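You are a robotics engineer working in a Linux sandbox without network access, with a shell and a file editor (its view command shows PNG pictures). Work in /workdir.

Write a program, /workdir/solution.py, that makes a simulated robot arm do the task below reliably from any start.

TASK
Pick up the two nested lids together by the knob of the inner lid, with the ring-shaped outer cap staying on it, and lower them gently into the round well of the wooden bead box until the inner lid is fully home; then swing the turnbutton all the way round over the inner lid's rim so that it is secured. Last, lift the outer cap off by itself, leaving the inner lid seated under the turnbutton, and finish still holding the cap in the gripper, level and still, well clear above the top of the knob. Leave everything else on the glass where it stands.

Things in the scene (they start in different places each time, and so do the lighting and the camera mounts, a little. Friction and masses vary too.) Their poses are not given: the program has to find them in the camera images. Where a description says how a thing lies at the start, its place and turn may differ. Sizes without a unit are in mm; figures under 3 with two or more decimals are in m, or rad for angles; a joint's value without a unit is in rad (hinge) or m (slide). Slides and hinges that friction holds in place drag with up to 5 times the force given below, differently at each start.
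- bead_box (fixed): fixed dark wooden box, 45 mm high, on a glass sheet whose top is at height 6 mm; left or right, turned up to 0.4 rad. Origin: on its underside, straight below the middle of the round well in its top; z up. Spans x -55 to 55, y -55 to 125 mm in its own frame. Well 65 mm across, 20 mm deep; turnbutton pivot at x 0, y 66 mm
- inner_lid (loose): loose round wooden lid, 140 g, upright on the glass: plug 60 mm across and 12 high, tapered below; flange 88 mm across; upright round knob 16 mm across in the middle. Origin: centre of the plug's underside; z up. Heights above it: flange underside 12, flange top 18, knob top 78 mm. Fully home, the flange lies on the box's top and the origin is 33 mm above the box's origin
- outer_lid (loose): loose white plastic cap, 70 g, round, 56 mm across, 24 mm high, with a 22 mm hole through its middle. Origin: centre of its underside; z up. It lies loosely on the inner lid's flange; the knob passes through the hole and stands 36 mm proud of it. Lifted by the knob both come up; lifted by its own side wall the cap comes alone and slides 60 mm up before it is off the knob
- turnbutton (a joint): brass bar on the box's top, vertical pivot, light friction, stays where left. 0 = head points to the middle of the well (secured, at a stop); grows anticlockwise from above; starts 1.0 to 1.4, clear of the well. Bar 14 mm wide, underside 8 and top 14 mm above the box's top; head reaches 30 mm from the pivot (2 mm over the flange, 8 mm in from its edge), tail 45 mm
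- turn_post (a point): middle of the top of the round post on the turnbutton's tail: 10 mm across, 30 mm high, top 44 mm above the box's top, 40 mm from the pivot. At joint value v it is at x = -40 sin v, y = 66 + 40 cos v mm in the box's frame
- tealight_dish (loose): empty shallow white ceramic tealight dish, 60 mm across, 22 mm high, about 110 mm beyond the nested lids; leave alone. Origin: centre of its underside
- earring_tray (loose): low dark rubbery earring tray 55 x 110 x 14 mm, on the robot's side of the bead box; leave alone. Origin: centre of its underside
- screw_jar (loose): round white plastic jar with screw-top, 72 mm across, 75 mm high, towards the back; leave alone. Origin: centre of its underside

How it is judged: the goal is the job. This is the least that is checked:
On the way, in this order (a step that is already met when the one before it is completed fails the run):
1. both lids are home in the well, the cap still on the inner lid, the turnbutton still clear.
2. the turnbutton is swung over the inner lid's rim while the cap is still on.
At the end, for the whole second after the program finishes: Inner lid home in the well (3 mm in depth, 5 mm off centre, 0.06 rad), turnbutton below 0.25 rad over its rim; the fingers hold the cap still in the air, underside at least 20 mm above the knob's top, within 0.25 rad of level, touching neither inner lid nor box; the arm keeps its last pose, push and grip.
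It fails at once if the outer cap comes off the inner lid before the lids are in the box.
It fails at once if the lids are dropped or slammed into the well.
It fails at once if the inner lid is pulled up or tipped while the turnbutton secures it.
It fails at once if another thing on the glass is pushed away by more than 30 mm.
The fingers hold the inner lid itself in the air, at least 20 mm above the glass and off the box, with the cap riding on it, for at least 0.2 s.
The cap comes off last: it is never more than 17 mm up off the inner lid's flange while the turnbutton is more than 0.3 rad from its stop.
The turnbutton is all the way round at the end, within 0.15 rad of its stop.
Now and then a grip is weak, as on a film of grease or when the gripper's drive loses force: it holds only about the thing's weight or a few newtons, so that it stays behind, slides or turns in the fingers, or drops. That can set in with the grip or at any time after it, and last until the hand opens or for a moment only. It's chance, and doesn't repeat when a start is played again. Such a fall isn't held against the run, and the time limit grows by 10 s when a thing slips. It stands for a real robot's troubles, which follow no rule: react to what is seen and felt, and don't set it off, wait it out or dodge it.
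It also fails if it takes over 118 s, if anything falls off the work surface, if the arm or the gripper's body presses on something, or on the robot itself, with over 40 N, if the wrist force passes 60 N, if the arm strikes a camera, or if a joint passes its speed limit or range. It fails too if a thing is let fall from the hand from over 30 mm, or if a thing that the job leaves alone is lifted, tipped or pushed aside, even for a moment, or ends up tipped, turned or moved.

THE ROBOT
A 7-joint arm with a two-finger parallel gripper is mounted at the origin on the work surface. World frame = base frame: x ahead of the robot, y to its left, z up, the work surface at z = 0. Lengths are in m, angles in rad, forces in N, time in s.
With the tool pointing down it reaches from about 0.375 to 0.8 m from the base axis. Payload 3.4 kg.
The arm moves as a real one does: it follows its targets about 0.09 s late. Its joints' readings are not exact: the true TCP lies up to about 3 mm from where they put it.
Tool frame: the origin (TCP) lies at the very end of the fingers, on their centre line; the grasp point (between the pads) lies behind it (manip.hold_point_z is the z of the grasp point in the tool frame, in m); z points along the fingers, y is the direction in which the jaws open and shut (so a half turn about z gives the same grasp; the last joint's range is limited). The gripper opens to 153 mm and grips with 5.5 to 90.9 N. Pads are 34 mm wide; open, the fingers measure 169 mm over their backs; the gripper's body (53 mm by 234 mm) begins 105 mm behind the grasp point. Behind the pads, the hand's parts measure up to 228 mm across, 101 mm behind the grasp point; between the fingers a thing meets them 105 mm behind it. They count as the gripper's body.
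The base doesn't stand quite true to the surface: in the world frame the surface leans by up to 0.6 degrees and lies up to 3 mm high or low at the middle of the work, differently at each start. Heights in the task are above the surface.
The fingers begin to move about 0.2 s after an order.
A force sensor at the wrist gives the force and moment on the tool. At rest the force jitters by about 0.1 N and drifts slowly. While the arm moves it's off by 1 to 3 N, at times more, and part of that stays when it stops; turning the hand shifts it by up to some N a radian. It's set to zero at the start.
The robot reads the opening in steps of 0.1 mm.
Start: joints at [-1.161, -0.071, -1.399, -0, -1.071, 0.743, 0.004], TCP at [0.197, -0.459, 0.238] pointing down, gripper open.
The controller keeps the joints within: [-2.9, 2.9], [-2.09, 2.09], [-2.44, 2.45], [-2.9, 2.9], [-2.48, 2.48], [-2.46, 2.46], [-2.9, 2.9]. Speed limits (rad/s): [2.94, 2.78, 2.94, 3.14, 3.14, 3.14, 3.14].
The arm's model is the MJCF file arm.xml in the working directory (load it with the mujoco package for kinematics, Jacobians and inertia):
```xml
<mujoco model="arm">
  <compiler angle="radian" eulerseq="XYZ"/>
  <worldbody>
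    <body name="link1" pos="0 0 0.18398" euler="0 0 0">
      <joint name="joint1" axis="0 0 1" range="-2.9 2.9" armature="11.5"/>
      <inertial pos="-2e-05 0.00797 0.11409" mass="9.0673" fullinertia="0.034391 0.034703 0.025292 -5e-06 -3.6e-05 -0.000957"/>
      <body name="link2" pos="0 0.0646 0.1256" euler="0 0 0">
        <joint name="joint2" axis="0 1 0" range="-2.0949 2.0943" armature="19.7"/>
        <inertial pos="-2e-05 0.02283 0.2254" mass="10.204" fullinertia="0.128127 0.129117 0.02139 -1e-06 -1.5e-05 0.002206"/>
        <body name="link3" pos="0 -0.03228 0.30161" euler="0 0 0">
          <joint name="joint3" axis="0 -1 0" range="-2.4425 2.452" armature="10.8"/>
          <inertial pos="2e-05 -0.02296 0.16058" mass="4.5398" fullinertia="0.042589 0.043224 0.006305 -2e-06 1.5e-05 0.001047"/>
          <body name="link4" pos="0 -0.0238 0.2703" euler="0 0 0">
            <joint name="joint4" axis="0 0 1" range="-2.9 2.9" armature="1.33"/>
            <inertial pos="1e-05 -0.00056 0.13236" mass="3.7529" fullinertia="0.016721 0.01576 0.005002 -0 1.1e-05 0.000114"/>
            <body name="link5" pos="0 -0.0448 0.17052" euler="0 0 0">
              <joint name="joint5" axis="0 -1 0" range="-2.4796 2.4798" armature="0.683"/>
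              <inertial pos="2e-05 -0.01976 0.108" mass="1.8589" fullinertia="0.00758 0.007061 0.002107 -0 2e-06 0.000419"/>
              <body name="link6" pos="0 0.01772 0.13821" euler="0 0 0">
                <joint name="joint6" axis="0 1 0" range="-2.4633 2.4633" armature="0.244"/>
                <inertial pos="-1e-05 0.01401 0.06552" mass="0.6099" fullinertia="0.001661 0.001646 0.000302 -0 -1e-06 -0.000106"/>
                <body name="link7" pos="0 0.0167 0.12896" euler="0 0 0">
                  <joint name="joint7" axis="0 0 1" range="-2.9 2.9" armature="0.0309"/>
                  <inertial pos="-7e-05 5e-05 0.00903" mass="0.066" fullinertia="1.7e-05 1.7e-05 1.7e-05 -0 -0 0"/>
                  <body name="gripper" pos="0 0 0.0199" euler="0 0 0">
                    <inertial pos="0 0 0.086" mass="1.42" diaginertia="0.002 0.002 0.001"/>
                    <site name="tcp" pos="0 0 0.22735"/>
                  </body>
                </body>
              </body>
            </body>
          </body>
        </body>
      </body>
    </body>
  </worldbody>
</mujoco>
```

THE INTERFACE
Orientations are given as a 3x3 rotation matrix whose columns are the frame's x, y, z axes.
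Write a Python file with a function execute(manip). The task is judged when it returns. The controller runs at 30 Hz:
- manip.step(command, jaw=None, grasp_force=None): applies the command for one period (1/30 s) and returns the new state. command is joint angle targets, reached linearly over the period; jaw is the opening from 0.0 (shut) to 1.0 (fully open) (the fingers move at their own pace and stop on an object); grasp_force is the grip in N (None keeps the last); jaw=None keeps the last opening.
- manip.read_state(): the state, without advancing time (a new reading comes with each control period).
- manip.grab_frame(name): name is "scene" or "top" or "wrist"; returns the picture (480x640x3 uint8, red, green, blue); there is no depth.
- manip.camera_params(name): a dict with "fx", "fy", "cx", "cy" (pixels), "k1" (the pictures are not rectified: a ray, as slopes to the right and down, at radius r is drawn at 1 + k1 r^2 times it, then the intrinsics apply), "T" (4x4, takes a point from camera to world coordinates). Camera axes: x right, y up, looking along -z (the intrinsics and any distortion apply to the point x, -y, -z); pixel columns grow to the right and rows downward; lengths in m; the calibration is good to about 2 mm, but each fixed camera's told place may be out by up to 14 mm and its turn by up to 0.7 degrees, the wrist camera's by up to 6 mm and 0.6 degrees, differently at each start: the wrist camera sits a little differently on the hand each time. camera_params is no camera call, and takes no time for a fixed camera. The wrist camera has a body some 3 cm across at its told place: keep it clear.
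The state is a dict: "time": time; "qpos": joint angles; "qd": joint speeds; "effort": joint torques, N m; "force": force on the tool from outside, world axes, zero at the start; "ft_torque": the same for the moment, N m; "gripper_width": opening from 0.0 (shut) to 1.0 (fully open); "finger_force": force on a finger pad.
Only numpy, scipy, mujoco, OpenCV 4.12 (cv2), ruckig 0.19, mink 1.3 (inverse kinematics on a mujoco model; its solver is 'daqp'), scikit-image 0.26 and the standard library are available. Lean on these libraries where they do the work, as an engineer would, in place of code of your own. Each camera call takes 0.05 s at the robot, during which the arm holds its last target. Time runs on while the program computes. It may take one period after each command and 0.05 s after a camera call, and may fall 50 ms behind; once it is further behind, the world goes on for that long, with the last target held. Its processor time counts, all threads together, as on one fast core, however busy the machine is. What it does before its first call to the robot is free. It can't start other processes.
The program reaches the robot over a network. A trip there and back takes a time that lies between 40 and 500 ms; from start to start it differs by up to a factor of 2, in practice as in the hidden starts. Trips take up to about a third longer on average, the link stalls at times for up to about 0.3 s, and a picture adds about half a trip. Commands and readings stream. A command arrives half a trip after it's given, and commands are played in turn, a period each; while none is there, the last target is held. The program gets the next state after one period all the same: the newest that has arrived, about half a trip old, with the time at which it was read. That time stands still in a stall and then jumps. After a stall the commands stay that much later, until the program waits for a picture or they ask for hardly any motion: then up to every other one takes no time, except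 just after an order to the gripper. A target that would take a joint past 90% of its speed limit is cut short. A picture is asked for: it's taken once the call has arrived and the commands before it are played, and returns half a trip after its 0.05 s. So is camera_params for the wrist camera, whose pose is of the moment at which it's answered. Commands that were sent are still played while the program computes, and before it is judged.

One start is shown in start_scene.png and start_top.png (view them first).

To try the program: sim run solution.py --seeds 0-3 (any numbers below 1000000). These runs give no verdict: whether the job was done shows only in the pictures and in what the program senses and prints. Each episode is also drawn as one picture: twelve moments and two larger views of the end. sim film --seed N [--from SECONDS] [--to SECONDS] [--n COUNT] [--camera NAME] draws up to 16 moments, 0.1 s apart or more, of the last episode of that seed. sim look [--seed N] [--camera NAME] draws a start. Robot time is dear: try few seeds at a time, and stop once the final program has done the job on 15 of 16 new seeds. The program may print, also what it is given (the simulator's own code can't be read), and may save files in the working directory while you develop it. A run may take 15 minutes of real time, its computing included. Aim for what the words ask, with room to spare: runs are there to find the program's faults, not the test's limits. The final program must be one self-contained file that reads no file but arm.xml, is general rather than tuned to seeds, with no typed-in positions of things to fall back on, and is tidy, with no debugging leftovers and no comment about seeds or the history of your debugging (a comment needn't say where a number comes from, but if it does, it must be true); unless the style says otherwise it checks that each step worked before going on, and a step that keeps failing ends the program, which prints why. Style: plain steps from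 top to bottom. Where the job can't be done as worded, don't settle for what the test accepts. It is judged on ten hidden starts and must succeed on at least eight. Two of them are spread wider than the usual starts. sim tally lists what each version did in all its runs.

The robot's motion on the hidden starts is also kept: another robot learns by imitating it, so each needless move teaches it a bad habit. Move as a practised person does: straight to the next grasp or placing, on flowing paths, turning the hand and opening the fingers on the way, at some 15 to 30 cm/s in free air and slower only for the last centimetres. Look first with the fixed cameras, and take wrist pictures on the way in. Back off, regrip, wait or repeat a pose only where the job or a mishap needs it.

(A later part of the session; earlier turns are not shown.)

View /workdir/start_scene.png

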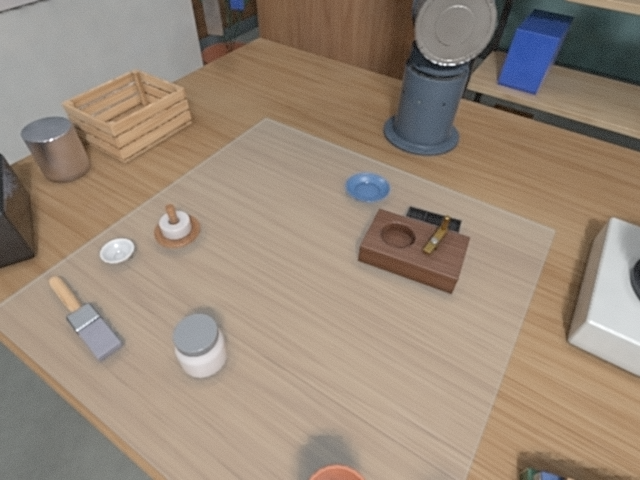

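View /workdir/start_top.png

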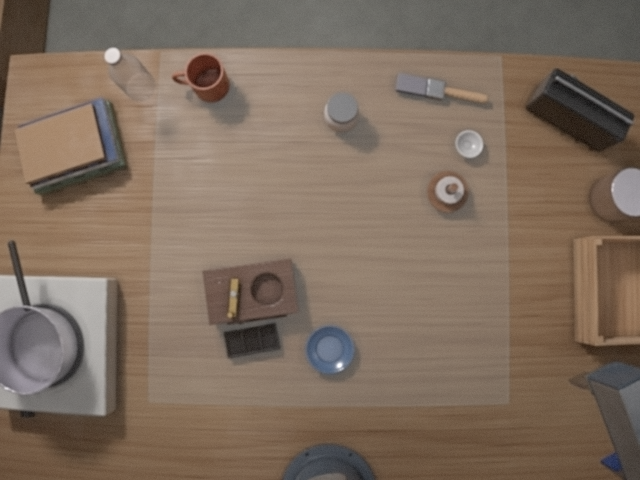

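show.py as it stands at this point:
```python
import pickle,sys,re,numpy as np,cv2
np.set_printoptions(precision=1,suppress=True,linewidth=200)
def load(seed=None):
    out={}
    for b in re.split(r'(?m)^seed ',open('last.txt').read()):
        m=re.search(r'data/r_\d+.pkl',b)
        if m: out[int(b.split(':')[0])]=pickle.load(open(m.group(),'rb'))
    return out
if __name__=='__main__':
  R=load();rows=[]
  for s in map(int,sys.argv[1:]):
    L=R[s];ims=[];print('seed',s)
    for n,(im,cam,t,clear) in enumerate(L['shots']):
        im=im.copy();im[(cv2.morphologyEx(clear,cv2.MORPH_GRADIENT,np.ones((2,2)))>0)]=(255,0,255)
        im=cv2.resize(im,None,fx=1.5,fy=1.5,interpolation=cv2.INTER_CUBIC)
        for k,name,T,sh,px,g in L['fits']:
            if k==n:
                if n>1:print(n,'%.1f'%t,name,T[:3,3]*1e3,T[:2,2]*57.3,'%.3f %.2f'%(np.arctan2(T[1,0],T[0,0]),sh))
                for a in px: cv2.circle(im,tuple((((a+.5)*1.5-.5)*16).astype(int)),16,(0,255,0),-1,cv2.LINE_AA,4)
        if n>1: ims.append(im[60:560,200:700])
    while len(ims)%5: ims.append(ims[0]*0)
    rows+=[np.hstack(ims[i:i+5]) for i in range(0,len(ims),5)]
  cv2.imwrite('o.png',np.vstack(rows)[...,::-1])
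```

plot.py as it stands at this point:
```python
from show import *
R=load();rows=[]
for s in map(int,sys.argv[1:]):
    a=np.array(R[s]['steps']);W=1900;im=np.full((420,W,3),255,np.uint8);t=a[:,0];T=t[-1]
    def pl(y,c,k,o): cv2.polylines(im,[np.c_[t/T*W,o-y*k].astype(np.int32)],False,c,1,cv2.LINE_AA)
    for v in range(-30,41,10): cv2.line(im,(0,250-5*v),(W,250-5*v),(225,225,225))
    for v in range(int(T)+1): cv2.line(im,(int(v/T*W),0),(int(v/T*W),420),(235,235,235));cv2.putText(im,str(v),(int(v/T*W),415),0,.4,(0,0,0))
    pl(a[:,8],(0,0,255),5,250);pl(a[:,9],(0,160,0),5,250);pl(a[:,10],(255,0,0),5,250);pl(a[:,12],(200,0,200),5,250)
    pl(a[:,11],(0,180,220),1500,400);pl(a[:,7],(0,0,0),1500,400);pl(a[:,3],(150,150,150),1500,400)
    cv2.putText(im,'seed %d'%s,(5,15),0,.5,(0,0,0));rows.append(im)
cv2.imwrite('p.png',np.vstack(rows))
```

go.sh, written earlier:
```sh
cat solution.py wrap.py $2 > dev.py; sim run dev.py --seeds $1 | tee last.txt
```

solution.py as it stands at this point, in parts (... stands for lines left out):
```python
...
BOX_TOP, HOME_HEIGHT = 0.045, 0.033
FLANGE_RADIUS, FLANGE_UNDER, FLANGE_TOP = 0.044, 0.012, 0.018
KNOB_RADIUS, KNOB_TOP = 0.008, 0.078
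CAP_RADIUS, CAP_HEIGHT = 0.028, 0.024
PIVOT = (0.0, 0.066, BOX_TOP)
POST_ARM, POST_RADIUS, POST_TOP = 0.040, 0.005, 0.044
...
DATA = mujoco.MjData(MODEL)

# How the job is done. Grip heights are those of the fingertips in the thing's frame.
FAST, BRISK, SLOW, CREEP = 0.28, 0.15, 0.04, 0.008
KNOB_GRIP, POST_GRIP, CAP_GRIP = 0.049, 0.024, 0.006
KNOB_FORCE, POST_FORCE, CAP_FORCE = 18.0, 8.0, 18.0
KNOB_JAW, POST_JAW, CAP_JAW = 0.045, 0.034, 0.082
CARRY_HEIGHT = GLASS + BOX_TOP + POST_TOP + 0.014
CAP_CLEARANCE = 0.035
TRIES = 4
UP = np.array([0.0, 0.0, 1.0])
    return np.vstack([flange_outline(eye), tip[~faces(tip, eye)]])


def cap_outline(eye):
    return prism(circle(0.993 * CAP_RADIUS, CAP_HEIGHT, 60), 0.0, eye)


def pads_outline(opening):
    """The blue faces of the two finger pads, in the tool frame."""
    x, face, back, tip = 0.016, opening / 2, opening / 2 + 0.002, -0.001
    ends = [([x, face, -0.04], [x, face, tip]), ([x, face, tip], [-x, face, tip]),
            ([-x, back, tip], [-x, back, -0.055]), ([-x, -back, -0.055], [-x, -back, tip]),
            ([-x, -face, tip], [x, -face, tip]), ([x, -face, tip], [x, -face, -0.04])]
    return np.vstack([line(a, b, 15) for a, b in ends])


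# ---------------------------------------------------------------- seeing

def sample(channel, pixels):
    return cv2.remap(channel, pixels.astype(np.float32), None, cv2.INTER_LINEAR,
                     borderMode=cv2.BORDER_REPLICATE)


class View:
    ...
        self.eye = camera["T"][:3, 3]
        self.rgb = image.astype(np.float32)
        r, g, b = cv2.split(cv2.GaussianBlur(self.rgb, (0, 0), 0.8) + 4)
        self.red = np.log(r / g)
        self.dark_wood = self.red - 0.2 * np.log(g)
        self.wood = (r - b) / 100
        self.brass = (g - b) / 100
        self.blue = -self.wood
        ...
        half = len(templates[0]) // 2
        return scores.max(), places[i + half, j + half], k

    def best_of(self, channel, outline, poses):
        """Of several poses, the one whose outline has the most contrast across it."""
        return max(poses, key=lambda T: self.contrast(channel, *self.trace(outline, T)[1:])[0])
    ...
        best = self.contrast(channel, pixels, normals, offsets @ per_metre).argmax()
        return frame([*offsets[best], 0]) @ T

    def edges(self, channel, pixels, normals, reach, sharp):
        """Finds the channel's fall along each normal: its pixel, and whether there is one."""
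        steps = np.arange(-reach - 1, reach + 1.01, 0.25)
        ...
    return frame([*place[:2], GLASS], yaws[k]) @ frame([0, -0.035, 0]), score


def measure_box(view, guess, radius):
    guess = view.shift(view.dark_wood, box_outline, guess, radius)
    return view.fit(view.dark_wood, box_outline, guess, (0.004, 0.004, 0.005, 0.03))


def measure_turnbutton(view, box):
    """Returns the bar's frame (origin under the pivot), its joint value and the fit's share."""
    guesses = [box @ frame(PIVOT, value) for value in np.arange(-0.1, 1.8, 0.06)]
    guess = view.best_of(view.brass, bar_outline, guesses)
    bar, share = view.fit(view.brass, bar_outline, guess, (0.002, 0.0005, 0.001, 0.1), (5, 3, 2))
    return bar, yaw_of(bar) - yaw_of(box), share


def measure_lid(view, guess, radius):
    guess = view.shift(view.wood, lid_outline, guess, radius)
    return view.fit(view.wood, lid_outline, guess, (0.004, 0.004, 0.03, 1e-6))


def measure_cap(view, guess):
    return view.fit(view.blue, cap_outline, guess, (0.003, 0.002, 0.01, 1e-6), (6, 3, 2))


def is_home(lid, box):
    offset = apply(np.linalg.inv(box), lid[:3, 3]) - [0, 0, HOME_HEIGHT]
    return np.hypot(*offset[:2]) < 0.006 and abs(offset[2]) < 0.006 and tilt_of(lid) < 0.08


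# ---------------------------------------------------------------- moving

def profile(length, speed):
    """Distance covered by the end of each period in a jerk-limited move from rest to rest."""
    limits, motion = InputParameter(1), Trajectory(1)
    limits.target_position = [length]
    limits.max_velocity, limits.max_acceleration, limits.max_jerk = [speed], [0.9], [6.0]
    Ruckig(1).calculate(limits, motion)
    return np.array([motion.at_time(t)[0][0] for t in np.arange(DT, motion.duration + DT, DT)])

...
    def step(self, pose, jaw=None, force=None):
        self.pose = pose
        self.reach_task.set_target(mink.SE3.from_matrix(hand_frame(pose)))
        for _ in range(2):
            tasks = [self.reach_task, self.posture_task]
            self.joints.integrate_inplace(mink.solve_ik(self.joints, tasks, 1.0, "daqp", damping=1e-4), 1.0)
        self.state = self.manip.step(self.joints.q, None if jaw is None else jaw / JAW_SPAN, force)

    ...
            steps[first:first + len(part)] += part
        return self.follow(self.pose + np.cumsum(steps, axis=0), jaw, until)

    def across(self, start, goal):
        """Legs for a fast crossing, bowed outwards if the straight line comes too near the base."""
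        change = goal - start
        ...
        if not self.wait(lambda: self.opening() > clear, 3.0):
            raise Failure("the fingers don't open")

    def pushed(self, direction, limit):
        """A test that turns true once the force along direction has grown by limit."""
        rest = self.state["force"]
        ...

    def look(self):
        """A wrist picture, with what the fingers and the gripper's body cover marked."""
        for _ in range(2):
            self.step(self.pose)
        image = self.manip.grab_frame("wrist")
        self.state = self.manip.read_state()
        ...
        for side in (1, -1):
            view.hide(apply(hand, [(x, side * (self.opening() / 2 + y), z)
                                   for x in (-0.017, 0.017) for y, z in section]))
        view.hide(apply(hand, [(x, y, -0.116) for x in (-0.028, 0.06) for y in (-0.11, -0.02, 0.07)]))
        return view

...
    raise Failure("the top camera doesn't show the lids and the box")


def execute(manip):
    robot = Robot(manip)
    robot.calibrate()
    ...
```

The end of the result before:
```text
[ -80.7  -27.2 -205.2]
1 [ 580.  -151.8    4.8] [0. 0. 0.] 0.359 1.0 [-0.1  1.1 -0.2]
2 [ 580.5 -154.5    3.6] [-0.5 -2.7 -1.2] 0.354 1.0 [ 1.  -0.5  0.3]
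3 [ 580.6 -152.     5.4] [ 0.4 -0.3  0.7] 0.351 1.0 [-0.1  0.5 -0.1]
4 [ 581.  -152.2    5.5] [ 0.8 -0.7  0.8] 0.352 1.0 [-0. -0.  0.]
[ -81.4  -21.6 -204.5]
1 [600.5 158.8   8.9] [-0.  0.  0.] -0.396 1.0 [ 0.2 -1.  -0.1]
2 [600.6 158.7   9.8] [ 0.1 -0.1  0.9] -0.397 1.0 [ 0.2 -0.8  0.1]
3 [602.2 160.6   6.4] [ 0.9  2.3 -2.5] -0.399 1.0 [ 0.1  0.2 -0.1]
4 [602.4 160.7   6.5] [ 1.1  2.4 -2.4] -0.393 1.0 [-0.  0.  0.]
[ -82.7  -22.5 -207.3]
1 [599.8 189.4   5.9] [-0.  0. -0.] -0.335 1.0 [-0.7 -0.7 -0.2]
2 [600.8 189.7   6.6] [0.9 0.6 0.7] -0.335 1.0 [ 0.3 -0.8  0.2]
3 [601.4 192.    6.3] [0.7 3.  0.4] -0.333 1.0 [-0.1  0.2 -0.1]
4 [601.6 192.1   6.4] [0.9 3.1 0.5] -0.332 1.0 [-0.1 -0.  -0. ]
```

```bash
cd /workdir; python - <<'E'
s=open('solution.py').read()
def rep(a,b):
    global s
    assert s.count(a)==1,a
    s=s.replace(a,b)
def between(a,b,new):
    global s
    i=s.index(a);j=s.index(b,i) if b else len(s)
    s=s[:i]+new+s[j:]
rep("CAP_RADIUS, CAP_HEIGHT = 0.028, 0.024","CAP_RADIUS, CAP_HEIGHT, HOLE_RADIUS = 0.028, 0.024, 0.011")
rep("FAST, BRISK, SLOW, CREEP = 0.28, 0.15, 0.04, 0.008","FAST, BRISK, CAREFUL, SLOW, CREEP = 0.28, 0.16, 0.10, 0.04, 0.004")
rep("0.049, 0.024, 0.006","0.051, 0.024, 0.008")
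rep("CAP_CLEARANCE = 0.035","OVER_KNOB = HOME_HEIGHT + KNOB_TOP + 0.014\nCAP_CLEARANCE = 0.035")
rep("opening / 2 + 0.002, -0.001","opening / 2 + 0.002, -0.002")
rep('''def cap_outline(eye):
    return prism(circle(0.993 * CAP_RADIUS, CAP_HEIGHT, 60), 0.0, eye)
''','''def cap_outline(eye):
    return prism(circle(0.993 * CAP_RADIUS, CAP_HEIGHT, 60), 0.0, eye)


def inside_out(edge):
    return edge * [1, 1, 1, -1, -1, -1]


def nested_outline(eye):
    """The lid with the cap on it, which no other round thing resembles."""
    cap = cap_outline(eye - FLANGE_TOP * UP) + [0, 0, FLANGE_TOP, 0, 0, 0]
    return np.vstack([lid_outline(eye), inside_out(cap)])


def ring_outline(eye):
    """The cap with the near edge of its hole, which tells it from a white dish."""
    hole = circle(HOLE_RADIUS, CAP_HEIGHT, 40)
    return np.vstack([cap_outline(eye), inside_out(hole[faces(hole, eye)])])
''')
rep("        self.red = np.log(r / g)\n        self.dark_wood = self.red - 0.2 * np.log(g)\n","        self.red = np.log(r / g)\n        self.dark_wood = self.red - 0.2 * np.log(g)\n")
between("    def best_of(","    def edges(",'''    def search(self, channel, outline, guesses, radius=0.0):
        """Slides each guess sideways by up to radius; returns the pose with the clearest outline."""
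        steps = np.arange(-radius, radius + 1e-6, 0.002)
        offsets = np.stack(np.meshgrid(steps, steps), axis=-1).reshape(-1, 2)
        results = []
        for T in guesses:
            _, pixels, normals = self.trace(outline, T)
            per_metre = (self.project(T[:3, 3] + 1e-3 * np.eye(3)[:2]) - self.project(T[:3, 3])) / 1e-3
            at = pixels + (offsets @ per_metre)[:, None]
            drop = sample(channel, at - 2 * normals) - sample(channel, at + 2 * normals)
            contrast = np.mean(np.clip(drop, -0.15, 0.15) * self.sees(at), axis=1)
            results.append((contrast.max(), frame([*offsets[contrast.argmax()], 0]) @ T))
        return max(results, key=lambda result: result[0])[1]

''')
between("def measure_box","def is_home",'''def measure_box(view, guess, radius):
    guess = view.search(view.dark_wood, box_outline, [guess], radius)
    return view.fit(view.dark_wood, box_outline, guess, (0.004, 0.004, 0.005, 0.03))


def measure_turnbutton(view, box):
    """Returns the pivot's place, the joint value and the fit's share."""
    guesses = [box @ frame(PIVOT, value) for value in np.arange(-0.1, 1.8, 0.06)]
    guess = view.search(view.brass, bar_outline, guesses)
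    bar, share = view.fit(view.brass, bar_outline, guess, (0.002, 0.0005, 0.001, 0.1), (5, 3, 2))
    return bar[:3, 3], yaw_of(bar) - yaw_of(box), share


def measure_lid(view, guess, radius):
    guess = view.search(view.wood, nested_outline, [guess], radius)
    return view.fit(view.wood, lid_outline, guess, (0.004, 0.004, 0.03, 1e-6))


def measure_fallen(view, channel, rough, exact, near, heights):
    """Finds a thing that fell somewhere near a place, at one of several heights, perhaps askew."""
    start = view.search(channel, rough, [frame([*near[:2], z]) for z in heights], 0.13)
    leans = [(0, 0)] + [(tilt * np.cos(a), tilt * np.sin(a))
                        for tilt in (0.25, 0.55) for a in np.arange(8) * np.pi / 4]
    ray = start[:3, 3] - view.eye
    fits = []
    for z in heights:
        place = view.eye + ray * (z - view.eye[2]) / ray[2]
        guess = view.search(channel, rough, [frame(place, 0, lean) for lean in leans], 0.016)
        fits.append(view.fit(channel, exact, guess, (0.005, 0.01, 0.15, 1e-6)))
    return max(fits, key=lambda fit: fit[1])


''')
rep("""    limits.max_velocity, limits.max_acceleration, limits.max_jerk = [speed], [0.9], [6.0]
""","""    acceleration = min(0.8, 4.5 * speed)
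    limits.max_velocity, limits.max_acceleration, limits.max_jerk = [speed], [acceleration], [5 * acceleration]
""")
between("    def across(","    def wait(",'''    def travel(self, goal, height=0.0, corner=0.02, jaw=None, until=None):
        """Goes fast to goal: first up to height, and bowing out if the way is too near the base."""
        start, legs = self.pose, []
        if height > start[2]:
            start = raised(start, height - start[2])
            legs.append((start, FAST, corner))
        change = goal - start
        share = np.clip(-start[:2] @ change[:2] / max(change[:2] @ change[:2], 1e-9), 0, 1)
        via = start + share * change
        radius = np.hypot(*via[:2])
        if 0.15 < share < 0.85 and radius < INNER_REACH:
            via[:2] *= (INNER_REACH + 0.01) / radius
            legs.append((via, FAST, 0.075))
        return self.move(*legs, (goal, FAST, 0), jaw=jaw, until=until)

    def approach(self, grasp, entry, jaw):
        """Lines up `entry` short of the grasp and slides in; false if the fingers bump into something."""
        lined_up = np.r_[apply(hand_frame(grasp), [0, 0, -entry]), grasp[3:]]
        return self.move((lined_up, BRISK, 0.018), (grasp, CAREFUL, 0), jaw=jaw, until=self.pushed(UP, 8.0))

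''')
between("    def grip(","    def pushed(",'''    def arrived(self):
        return np.linalg.norm(self.hand()[:3, 3] - self.pose[:3]) < 0.001

    def grip(self, width, force):
        """Shuts the fingers; true once they press firmly on something of the expected width.

        They are sent only a little past that width, so that if the cap slips out
        they can't snap shut on the knob and pull at the secured lid.
        """
        self.step(self.pose, max(width - 0.012, 0.0), force)
        return self.wait(lambda: self.holds(width) and self.state["finger_force"] > 0.7 * force, 2.0)

    def release(self, jaw):
        """Opens the fingers, and stops pressing down if the hand was held up."""
        clear = min(self.opening() + 0.003, jaw - 0.002)
        self.step(raised(self.pose, np.clip(self.hand()[2, 3] - self.pose[2], 0, 0.004)), jaw)
        if not self.wait(lambda: self.opening() > clear, 3.0):
            raise Failure("the fingers don't open")

''')
rep("        for _ in range(2):\n            self.step(self.pose)\n        image","        for _ in range(3):\n            self.step(self.pose)\n        image")
rep("(x, y, -0.116) for x in (-0.028, 0.06)","(x, y, -0.122) for x in (-0.027, 0.06)")
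rep("TRIES = 4\n","TRIES = 4\nGOOD_FIT = 0.55\n")
between("def execute(",None,'''def over_post(pivot, box, value, height):
    """The hand pose at the post for a joint value, with the jaws across the bar."""
    heading = yaw_of(box) + value
    return over(frame(pivot, heading) @ frame([0, POST_ARM, 0]), height, heading)


def look_at_lids(robot, rough, heading):
    """Goes above the lids and measures them."""
    robot.travel(over(rough, KNOB_TOP + 0.04, heading), jaw=0.075)
    for radius in (0.036, 0.07):
        lid, share = measure_lid(robot.look(), rough, radius)
        if share > GOOD_FIT:
            return lid
    raise Failure("the wrist camera doesn't show the lids")


def find_fallen_lids(robot, near, box, heading):
    """Looks for the lids where they were lost, and then wherever the scene camera suggests."""
    heights = box[2, 3] + np.array([0.0, 0.016, HOME_HEIGHT, BOX_TOP + 0.004])
    for _ in range(TRIES):
        hover = hand_pose([*near[:2], CARRY_HEIGHT + KNOB_GRIP], reachable_heading(near, heading))
        robot.travel(hover, hover[2], jaw=0.11)
        view = robot.look()
        lid, share = measure_fallen(view, view.wood, nested_outline, lid_outline, near, heights)
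        if share > GOOD_FIT and np.linalg.norm(lid[:2, 3] - near[:2]) < 0.07 and tilt_of(lid) < 0.8:
            return lid
        near = (lid if share > GOOD_FIT else spot_lids(robot.fixed_view("scene"))[0])[:3, 3]
    raise Failure("the lids fell, and I can't find them standing anywhere")


def pick_up_lids(robot, lid, box, heading):
    """Takes the knob and carries the lids above the well. Returns their pose in the hand, or None."""
    grasp = over(lid, KNOB_GRIP, heading)
    if not (robot.approach(grasp, 0.034, KNOB_JAW) and robot.grip(2 * KNOB_RADIUS, KNOB_FORCE)):
        return None

    def lost():
        return not robot.holds(2 * KNOB_RADIUS)

    hover = hand_pose([*box[:2, 3], CARRY_HEIGHT + KNOB_GRIP], heading)
    carried = robot.travel(hover, hover[2], min(0.06, (hover[2] - grasp[2]) / 2), until=lost)
    return np.linalg.inv(hand_frame(grasp)) @ lid if carried else None


def lower_lids(robot, held, box):
    """Sets the lids down in the well, aiming by one picture of both. Returns the box's pose."""
    hover = robot.pose
    for _ in range(TRIES):
        view = robot.look()
        hand = robot.hand()
        if not robot.holds(2 * KNOB_RADIUS):
            return box
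        slid = [hand @ frame([0, 0, slip]) @ held for slip in np.arange(0, 0.028, 0.004)]
        lid = view.search(view.wood, flange_outline, slid, 0.002)
        lid, share = view.fit(view.wood, flange_outline, lid, (0.002, 0.004, 0.015, 1e-6), (6, 3, 2))
        view.hide(apply(lid, circle(FLANGE_RADIUS, FLANGE_TOP, 24)[:, :3]))
        seen, box_share = measure_box(view, box, 0.03)
        if share < 0.35 or box_share < GOOD_FIT:
            continue
        box = seen
        home = hand_pose(hand[:3, 3] + apply(box, HOME_HEIGHT * UP) - lid[:3, 3], hover[3])
        bumped, touched = robot.pushed(UP, 8.0), robot.pushed(UP, 3.5)
        if robot.move((raised(home, 0.018), BRISK, 0.014), (raised(home, -0.001), SLOW, 0), until=bumped):
            robot.wait(lambda: touched() or robot.arrived(), 1.0)
            if not touched():
                robot.move((raised(home, -0.005), CREEP, 0), until=touched)
        if robot.hand()[2, 3] < home[2] + 0.004:
            return box
        print("the lids met something above their seat; lifting them to look again")
        hover = hand_pose([*home[:2], hover[2]], hover[3])
        robot.move((hover, BRISK, 0))
    raise Failure("the lids won't go into the well")


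def seat_lids(robot, rough_lid, box, value):
    """Puts the lids home. Ends above the post; returns the box's pose and the picture from there."""
    heading = yaw_of(box) + value
    lid = look_at_lids(robot, rough_lid, heading)
    # The top camera is out by much the same at the box as at the lids.
    box = frame([*(lid - rough_lid)[:2, 3], 0]) @ box
    for _ in range(TRIES):
        held = pick_up_lids(robot, lid, box, heading)
        if held is None:
            near = robot.where_last_held if robot.where_last_held is not None else lid[:3, 3]
            robot.release(KNOB_JAW)
        else:
            box = lower_lids(robot, held, box)
            near = box[:3, 3]
            robot.release(POST_JAW)
            hover = over_post(apply(box, PIVOT), box, value, OVER_KNOB - BOX_TOP)
            robot.travel(hover, hover[2])
            view = robot.look()
            seen, box_share = measure_box(view, box, 0.008)
            lid, share = measure_lid(view, seen @ frame(HOME_HEIGHT * UP), 0.004)
            if min(share, box_share) > GOOD_FIT and is_home(lid, seen):
                return seen, view
        print("the lids aren't home; looking for them to take them again")
        lid = find_fallen_lids(robot, near, box, heading)
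    raise Failure("the lids keep slipping or missing the well")


def swing_turnbutton(robot, box, view):
    """Turns the bar to its stop by the post. Ends above the cap; returns as seat_lids does."""
    for _ in range(TRIES):
        pivot, value, share = measure_turnbutton(view, box)
        if share < 0.4:
            raise Failure("the wrist camera doesn't show the turnbutton")
        grasp = over_post(pivot, box, value, POST_GRIP)
        turned = robot.approach(grasp, 0.026, POST_JAW) and robot.grip(2 * POST_RADIUS, POST_FORCE)
        if turned:
            # The arc ends a little past the stop, to take up the play in the arm.
            values = value - profile(POST_ARM * (value + 0.04), 1.2 * SLOW) / POST_ARM
            turned = robot.follow(np.array([over_post(pivot, box, v, POST_GRIP) for v in values]),
                                  until=robot.pushed(-box[:3, 0], 20.0))
        robot.release(POST_JAW)
        hover = over(box, OVER_KNOB, yaw_of(box))
        robot.travel(hover, hover[2], 0.04 if turned else 0.01, jaw=CAP_JAW)
        view = robot.look()
        seen, box_share = view.fit(view.dark_wood, box_outline, box, (0.004, 0.0005, 0.001, 0.01))
        box = seen if box_share > GOOD_FIT else box
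        pivot, value, share = measure_turnbutton(view, box)
        if share > 0.4 and value < 0.08:
            return box, view
        print("the turnbutton isn't at its stop; turning it again")
        robot.travel(over_post(pivot, box, value, OVER_KNOB - BOX_TOP), jaw=POST_JAW)
        view = robot.look()
        box, _ = measure_box(view, box, 0.008)
    raise Failure("the turnbutton won't go all the way round")


def cap_grasp(robot, box, view):
    """The hand pose for taking the cap: on the lid as a rule, or else wherever it fell."""
    lid, share = measure_lid(view, box @ frame(HOME_HEIGHT * UP), 0.006)
    cap, cap_share = view.fit(view.blue, cap_outline, lid @ frame(FLANGE_TOP * UP),
                              (0.003, 0.002, 0.01, 1e-6), (6, 3, 2))
    if min(share, cap_share) > GOOD_FIT and abs(cap[2, 3] - lid[2, 3] - FLANGE_TOP) < 0.008:
        # Gripping on the lid's axis centres the cap on the knob, so that it slides off freely.
        seat = frame([*lid[:2, 3], box[2, 3] + HOME_HEIGHT + FLANGE_TOP])
        return over(seat, CAP_GRIP, robot.pose[3])

    heights = box[2, 3] + np.array([0.0, 0.022, BOX_TOP + 0.005, 0.08, HOME_HEIGHT + KNOB_TOP])
    robot.travel(raised(robot.pose, 0.06), jaw=0.11)
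    view = robot.look()
    cap, share = measure_fallen(view, view.blue, ring_outline, ring_outline, box[:3, 3], heights)
    if share < GOOD_FIT or tilt_of(cap) > 0.8:
        raise Failure("the cap fell, and I can't find it lying where it can be gripped")
    # The jaws go on either side of the line to the knob, or along the box's nearest wall.
    place = apply(np.linalg.inv(box), cap[:3, 3])[:2]
    outside = place - np.clip(place, [-0.055, -0.055], [0.055, 0.125])
    away = outside if outside.any() else place
    heading = yaw_of(box) + np.arctan2(away[1], away[0]) + np.pi / 2
    grasp = over(cap, CAP_GRIP, heading % np.pi)
    robot.travel(hand_pose([*grasp[:2], robot.pose[2]], grasp[3]))
    return grasp


def cap_in_hand(robot):
    """The cap's pose from a wrist picture, or None if it isn't firmly in the fingers."""
    view = robot.look()
    if not robot.holds(2 * CAP_RADIUS) or robot.state["finger_force"] < CAP_FORCE / 2:
        return None
    slid = [frame(robot.hand()[:3, 3] - (CAP_GRIP + slip) * UP) for slip in np.arange(0, 0.016, 0.004)]
    cap = view.search(view.blue, cap_outline, slid, 0.004)
    cap, share = view.fit(view.blue, ring_outline, cap, (0.003, 0.004, 0.05, 1e-6), (6, 3, 2))
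    return cap if share > 0.4 else None


def lift_cap(robot, box, view):
    """Lifts the cap off by its wall, and checks that it hangs level, still and clear of the knob."""
    knob_top = box[2, 3] + HOME_HEIGHT + KNOB_TOP
    for _ in range(TRIES):
        grasp = cap_grasp(robot, box, view)
        if robot.approach(grasp, 0.026, CAP_JAW) and robot.grip(2 * CAP_RADIUS, CAP_FORCE):
            top = hand_pose([*grasp[:2], knob_top + CAP_CLEARANCE + CAP_GRIP], grasp[3])
            if robot.move((top, BRISK, 0), until=lambda: not robot.holds(2 * CAP_RADIUS)):
                first = cap_in_hand(robot)
                cap = None if first is None else cap_in_hand(robot)
                if (cap is not None and np.linalg.norm((cap - first)[:3, 3]) < 0.002
                        and cap[2, 3] > knob_top + 0.024 and tilt_of(cap) < 0.18):
                    return
            if robot.holds(2 * CAP_RADIUS):
                robot.move((grasp, CAREFUL, 0), until=robot.pushed(UP, 6.0))
        print("the cap isn't firmly held; taking it again")
        robot.release(CAP_JAW)
        hover = over(box, OVER_KNOB, yaw_of(box))
        robot.travel(hover, hover[2], 0.01)
        view = robot.look()
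    raise Failure("the cap keeps slipping")


def execute(manip):
    try:
        robot = Robot(manip)
        robot.calibrate()
        lid, box, value = survey(robot)
        box, view = seat_lids(robot, lid, box, value)
        box, view = swing_turnbutton(robot, box, view)
        lift_cap(robot, box, view)
        print("done: lid seated, turnbutton at its stop, cap held clear")
    except Failure as reason:
        print("stopped:", reason)
''')
rep("""            near = robot.where_last_held if robot.where_last_held is not None else lid[:3, 3]
""","""            near = robot.hand()[:3, 3]
""")
open('solution.py','w').write(s)
E
sh go.sh 3-6; python show.py 3 4 5 6; python plot.py 3 4 5 6
```

View /workdir/o.png

View /workdir/p.png

```text
seed 3: ran (28.02 s, 0.09 s of it while the program computed)
  peaks (forces smoothed over 0.04 s; joint_speed as a share of its limit): {'wrist_N': 14.31, 'joint_speed': 0.4}
  printed:
    done: lid seated, turnbutton at its stop, cap held clear
    data/r_21887240700.pkl
seed 4: ran (23.92 s, 0.16 s of it while the program computed)
  peaks (forces smoothed over 0.04 s; joint_speed as a share of its limit): {'wrist_N': 17.06, 'joint_speed': 0.38}
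  printed:
    done: lid seated, turnbutton at its stop, cap held clear
    data/r_21887240600.pkl
seed 5: ran (27.47 s, 0.12 s of it while the program computed)
  peaks (forces smoothed over 0.04 s; joint_speed as a share of its limit): {'wrist_N': 17.59, 'joint_speed': 0.41}
  printed:
    done: lid seated, turnbutton at its stop, cap held clear
    data/r_21887241446.pkl
seed 6: ran (25.59 s, 0.1 s of it while the program computed)
  peaks (forces smoothed over 0.04 s; joint_speed as a share of its limit): {'wrist_N': 15.1, 'joint_speed': 0.38}
  printed:
    done: lid seated, turnbutton at its stop, cap held clear
    data/r_21887240613.pkl
seed 3 drawn, picture: /workdir/pics/film_22_3.png
seed 4 drawn, picture: /workdir/pics/film_22_4.png
seed 5 drawn, picture: /workdir/pics/film_22_5.png
seed 6 drawn, picture: /workdir/pics/film_22_6.png
4 run
seed 3
2 4.4 lid_outline [487.1  21.5   2.5] [ 0.1 -0.3] 0.000 0.94
3 9.3 flange_outline [ 597.4 -250.6  108.3] [-0.1  0.1] 0.001 0.53
3 9.3 box_outline [ 598.6 -247.8    5.8] [-0.1 -0. ] 0.063 1.00
4 14.9 box_outline [ 597.2 -249.6    3.4] [-0.1 -0. ] 0.060 1.00
4 14.9 lid_outline [ 598.5 -248.8   36.1] [ 0.  -0.6] 0.060 0.98
4 14.9 bar_outline [ 592.6 -183.5   48.2] [-0.1 -0. ] 1.288 0.89
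5 21.2 box_outline [ 599.8 -248.3    3.4] [-0.1 -0. ] 0.060 1.00
5 21.2 bar_outline [ 595.6 -181.5   48.3] [-0.1 -0. ] 0.085 0.86
5 21.2 lid_outline [ 600.9 -247.    36.1] [-0.5 -1.1] 0.059 0.94
5 21.2 cap_outline [ 600.7 -247.4   53.4] [-0.6 -1.1] 0.059 0.88
6 25.0 ring_outline [ 600.7 -247.5  147.5] [-0.5 -1.3] -0.000 0.87
7 25.8 ring_outline [ 601.3 -247.5  147.8] [-0.5 -1.6] -0.000 0.92
seed 4
2 3.7 lid_outline [ 637.4 -166.2    8.3] [ 0.9 -0.2] 0.000 0.92
3 8.3 flange_outline [591.5 119.3 109.3] [ 0.8 -0. ] -0.001 0.67
3 8.3 box_outline [591.9 120.2   8.3] [ 0.1 -0.1] -0.340 1.00
4 12.3 box_outline [591.7 119.5   8.5] [ 0.2 -0.1] -0.337 1.00
4 12.3 lid_outline [591.6 118.4  42.5] [1. 0.] -0.337 0.97
4 12.3 bar_outline [613.4 182.5  53.4] [ 0.2 -0.1] 0.850 0.91
5 18.0 box_outline [592.4 121.8   8.5] [ 0.2 -0.1] -0.335 1.00
5 18.0 bar_outline [614.1 184.1  53.5] [ 0.2 -0.1] -0.301 0.69
5 18.0 lid_outline [592.8 120.9  40.6] [ 0.4 -0.6] -0.335 0.96
5 18.0 cap_outline [593.3 121.3  57.1] [ 0.1 -0.5] -0.335 0.93
6 21.4 ring_outline [592.6 120.6 152.1] [-0.6 -0.6] -0.000 1.00
7 22.0 ring_outline [593.  120.7 152.7] [-0.4 -0.4] -0.000 0.98
seed 5
2 4.7 lid_outline [610.9  91.2   5.5] [ 0.7 -0.7] 0.000 0.94
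3 9.8 flange_outline [ 470.  -249.6  110.3] [ 0.9 -0.3] 0.001 0.79
3 9.8 box_outline [ 476.6 -254.     4.8] [ 0.1 -0. ] -0.176 1.00
4 14.8 box_outline [ 475.4 -255.8    3.2] [ 0.2 -0.1] -0.180 1.00
4 14.8 lid_outline [ 475.6 -255.3   36.4] [ 0.4 -0.8] -0.180 1.00
4 14.8 bar_outline [ 487.1 -191.1   48.1] [ 0.2 -0.1] 1.165 0.87
5 21.0 box_outline [ 477.7 -252.9    3.2] [ 0.2 -0.1] -0.176 1.00
5 21.0 bar_outline [ 489.7 -187.8   48.1] [ 0.2 -0.1] -0.169 0.92
5 21.0 lid_outline [ 478.  -252.2   35.8] [-0.1 -1.2] -0.176 0.96
5 21.0 cap_outline [ 478.3 -252.1   51.9] [-0.  -1.2] -0.176 0.92
6 24.6 ring_outline [ 477.2 -253.   147. ] [ 0.3 -2. ] 0.000 0.96
7 25.4 ring_outline [ 477.8 -253.4  147.7] [ 0.1 -1.7] 0.000 0.96
seed 6
2 3.9 lid_outline [ 604.1 -177.5    7.8] [ 0.8 -0.2] 0.000 0.89
3 8.7 flange_outline [629.  152.1 108.9] [ 1.3 -0.2] -0.001 0.67
3 8.7 box_outline [631.6 149.8   7.8] [ 0.2 -0.1] -0.108 0.98
4 12.9 box_outline [632.4 148.5   7.4] [ 0.3 -0.1] -0.108 1.00
4 12.9 lid_outline [632.1 147.7  41.8] [ 1.2 -0.1] -0.108 0.98
4 12.9 bar_outline [639.6 214.2  52.2] [ 0.3 -0.1] 1.106 0.87
5 19.1 box_outline [633.  152.2   7.4] [ 0.3 -0.1] -0.104 0.98
5 19.1 bar_outline [640.4 217.6  52.4] [ 0.3 -0.1] -0.084 0.79
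5 19.1 lid_outline [632.9 151.4  40.6] [ 0.7 -0.8] -0.104 0.93
5 19.1 cap_outline [633.1 151.6  57. ] [ 0.4 -0.9] -0.104 0.90
6 22.8 ring_outline [632.2 150.5 152. ] [ 0.1 -1.4] 0.000 0.90
7 23.6 ring_outline [632.9 150.6 152.6] [-0.1 -1.3] -0.000 0.90
```

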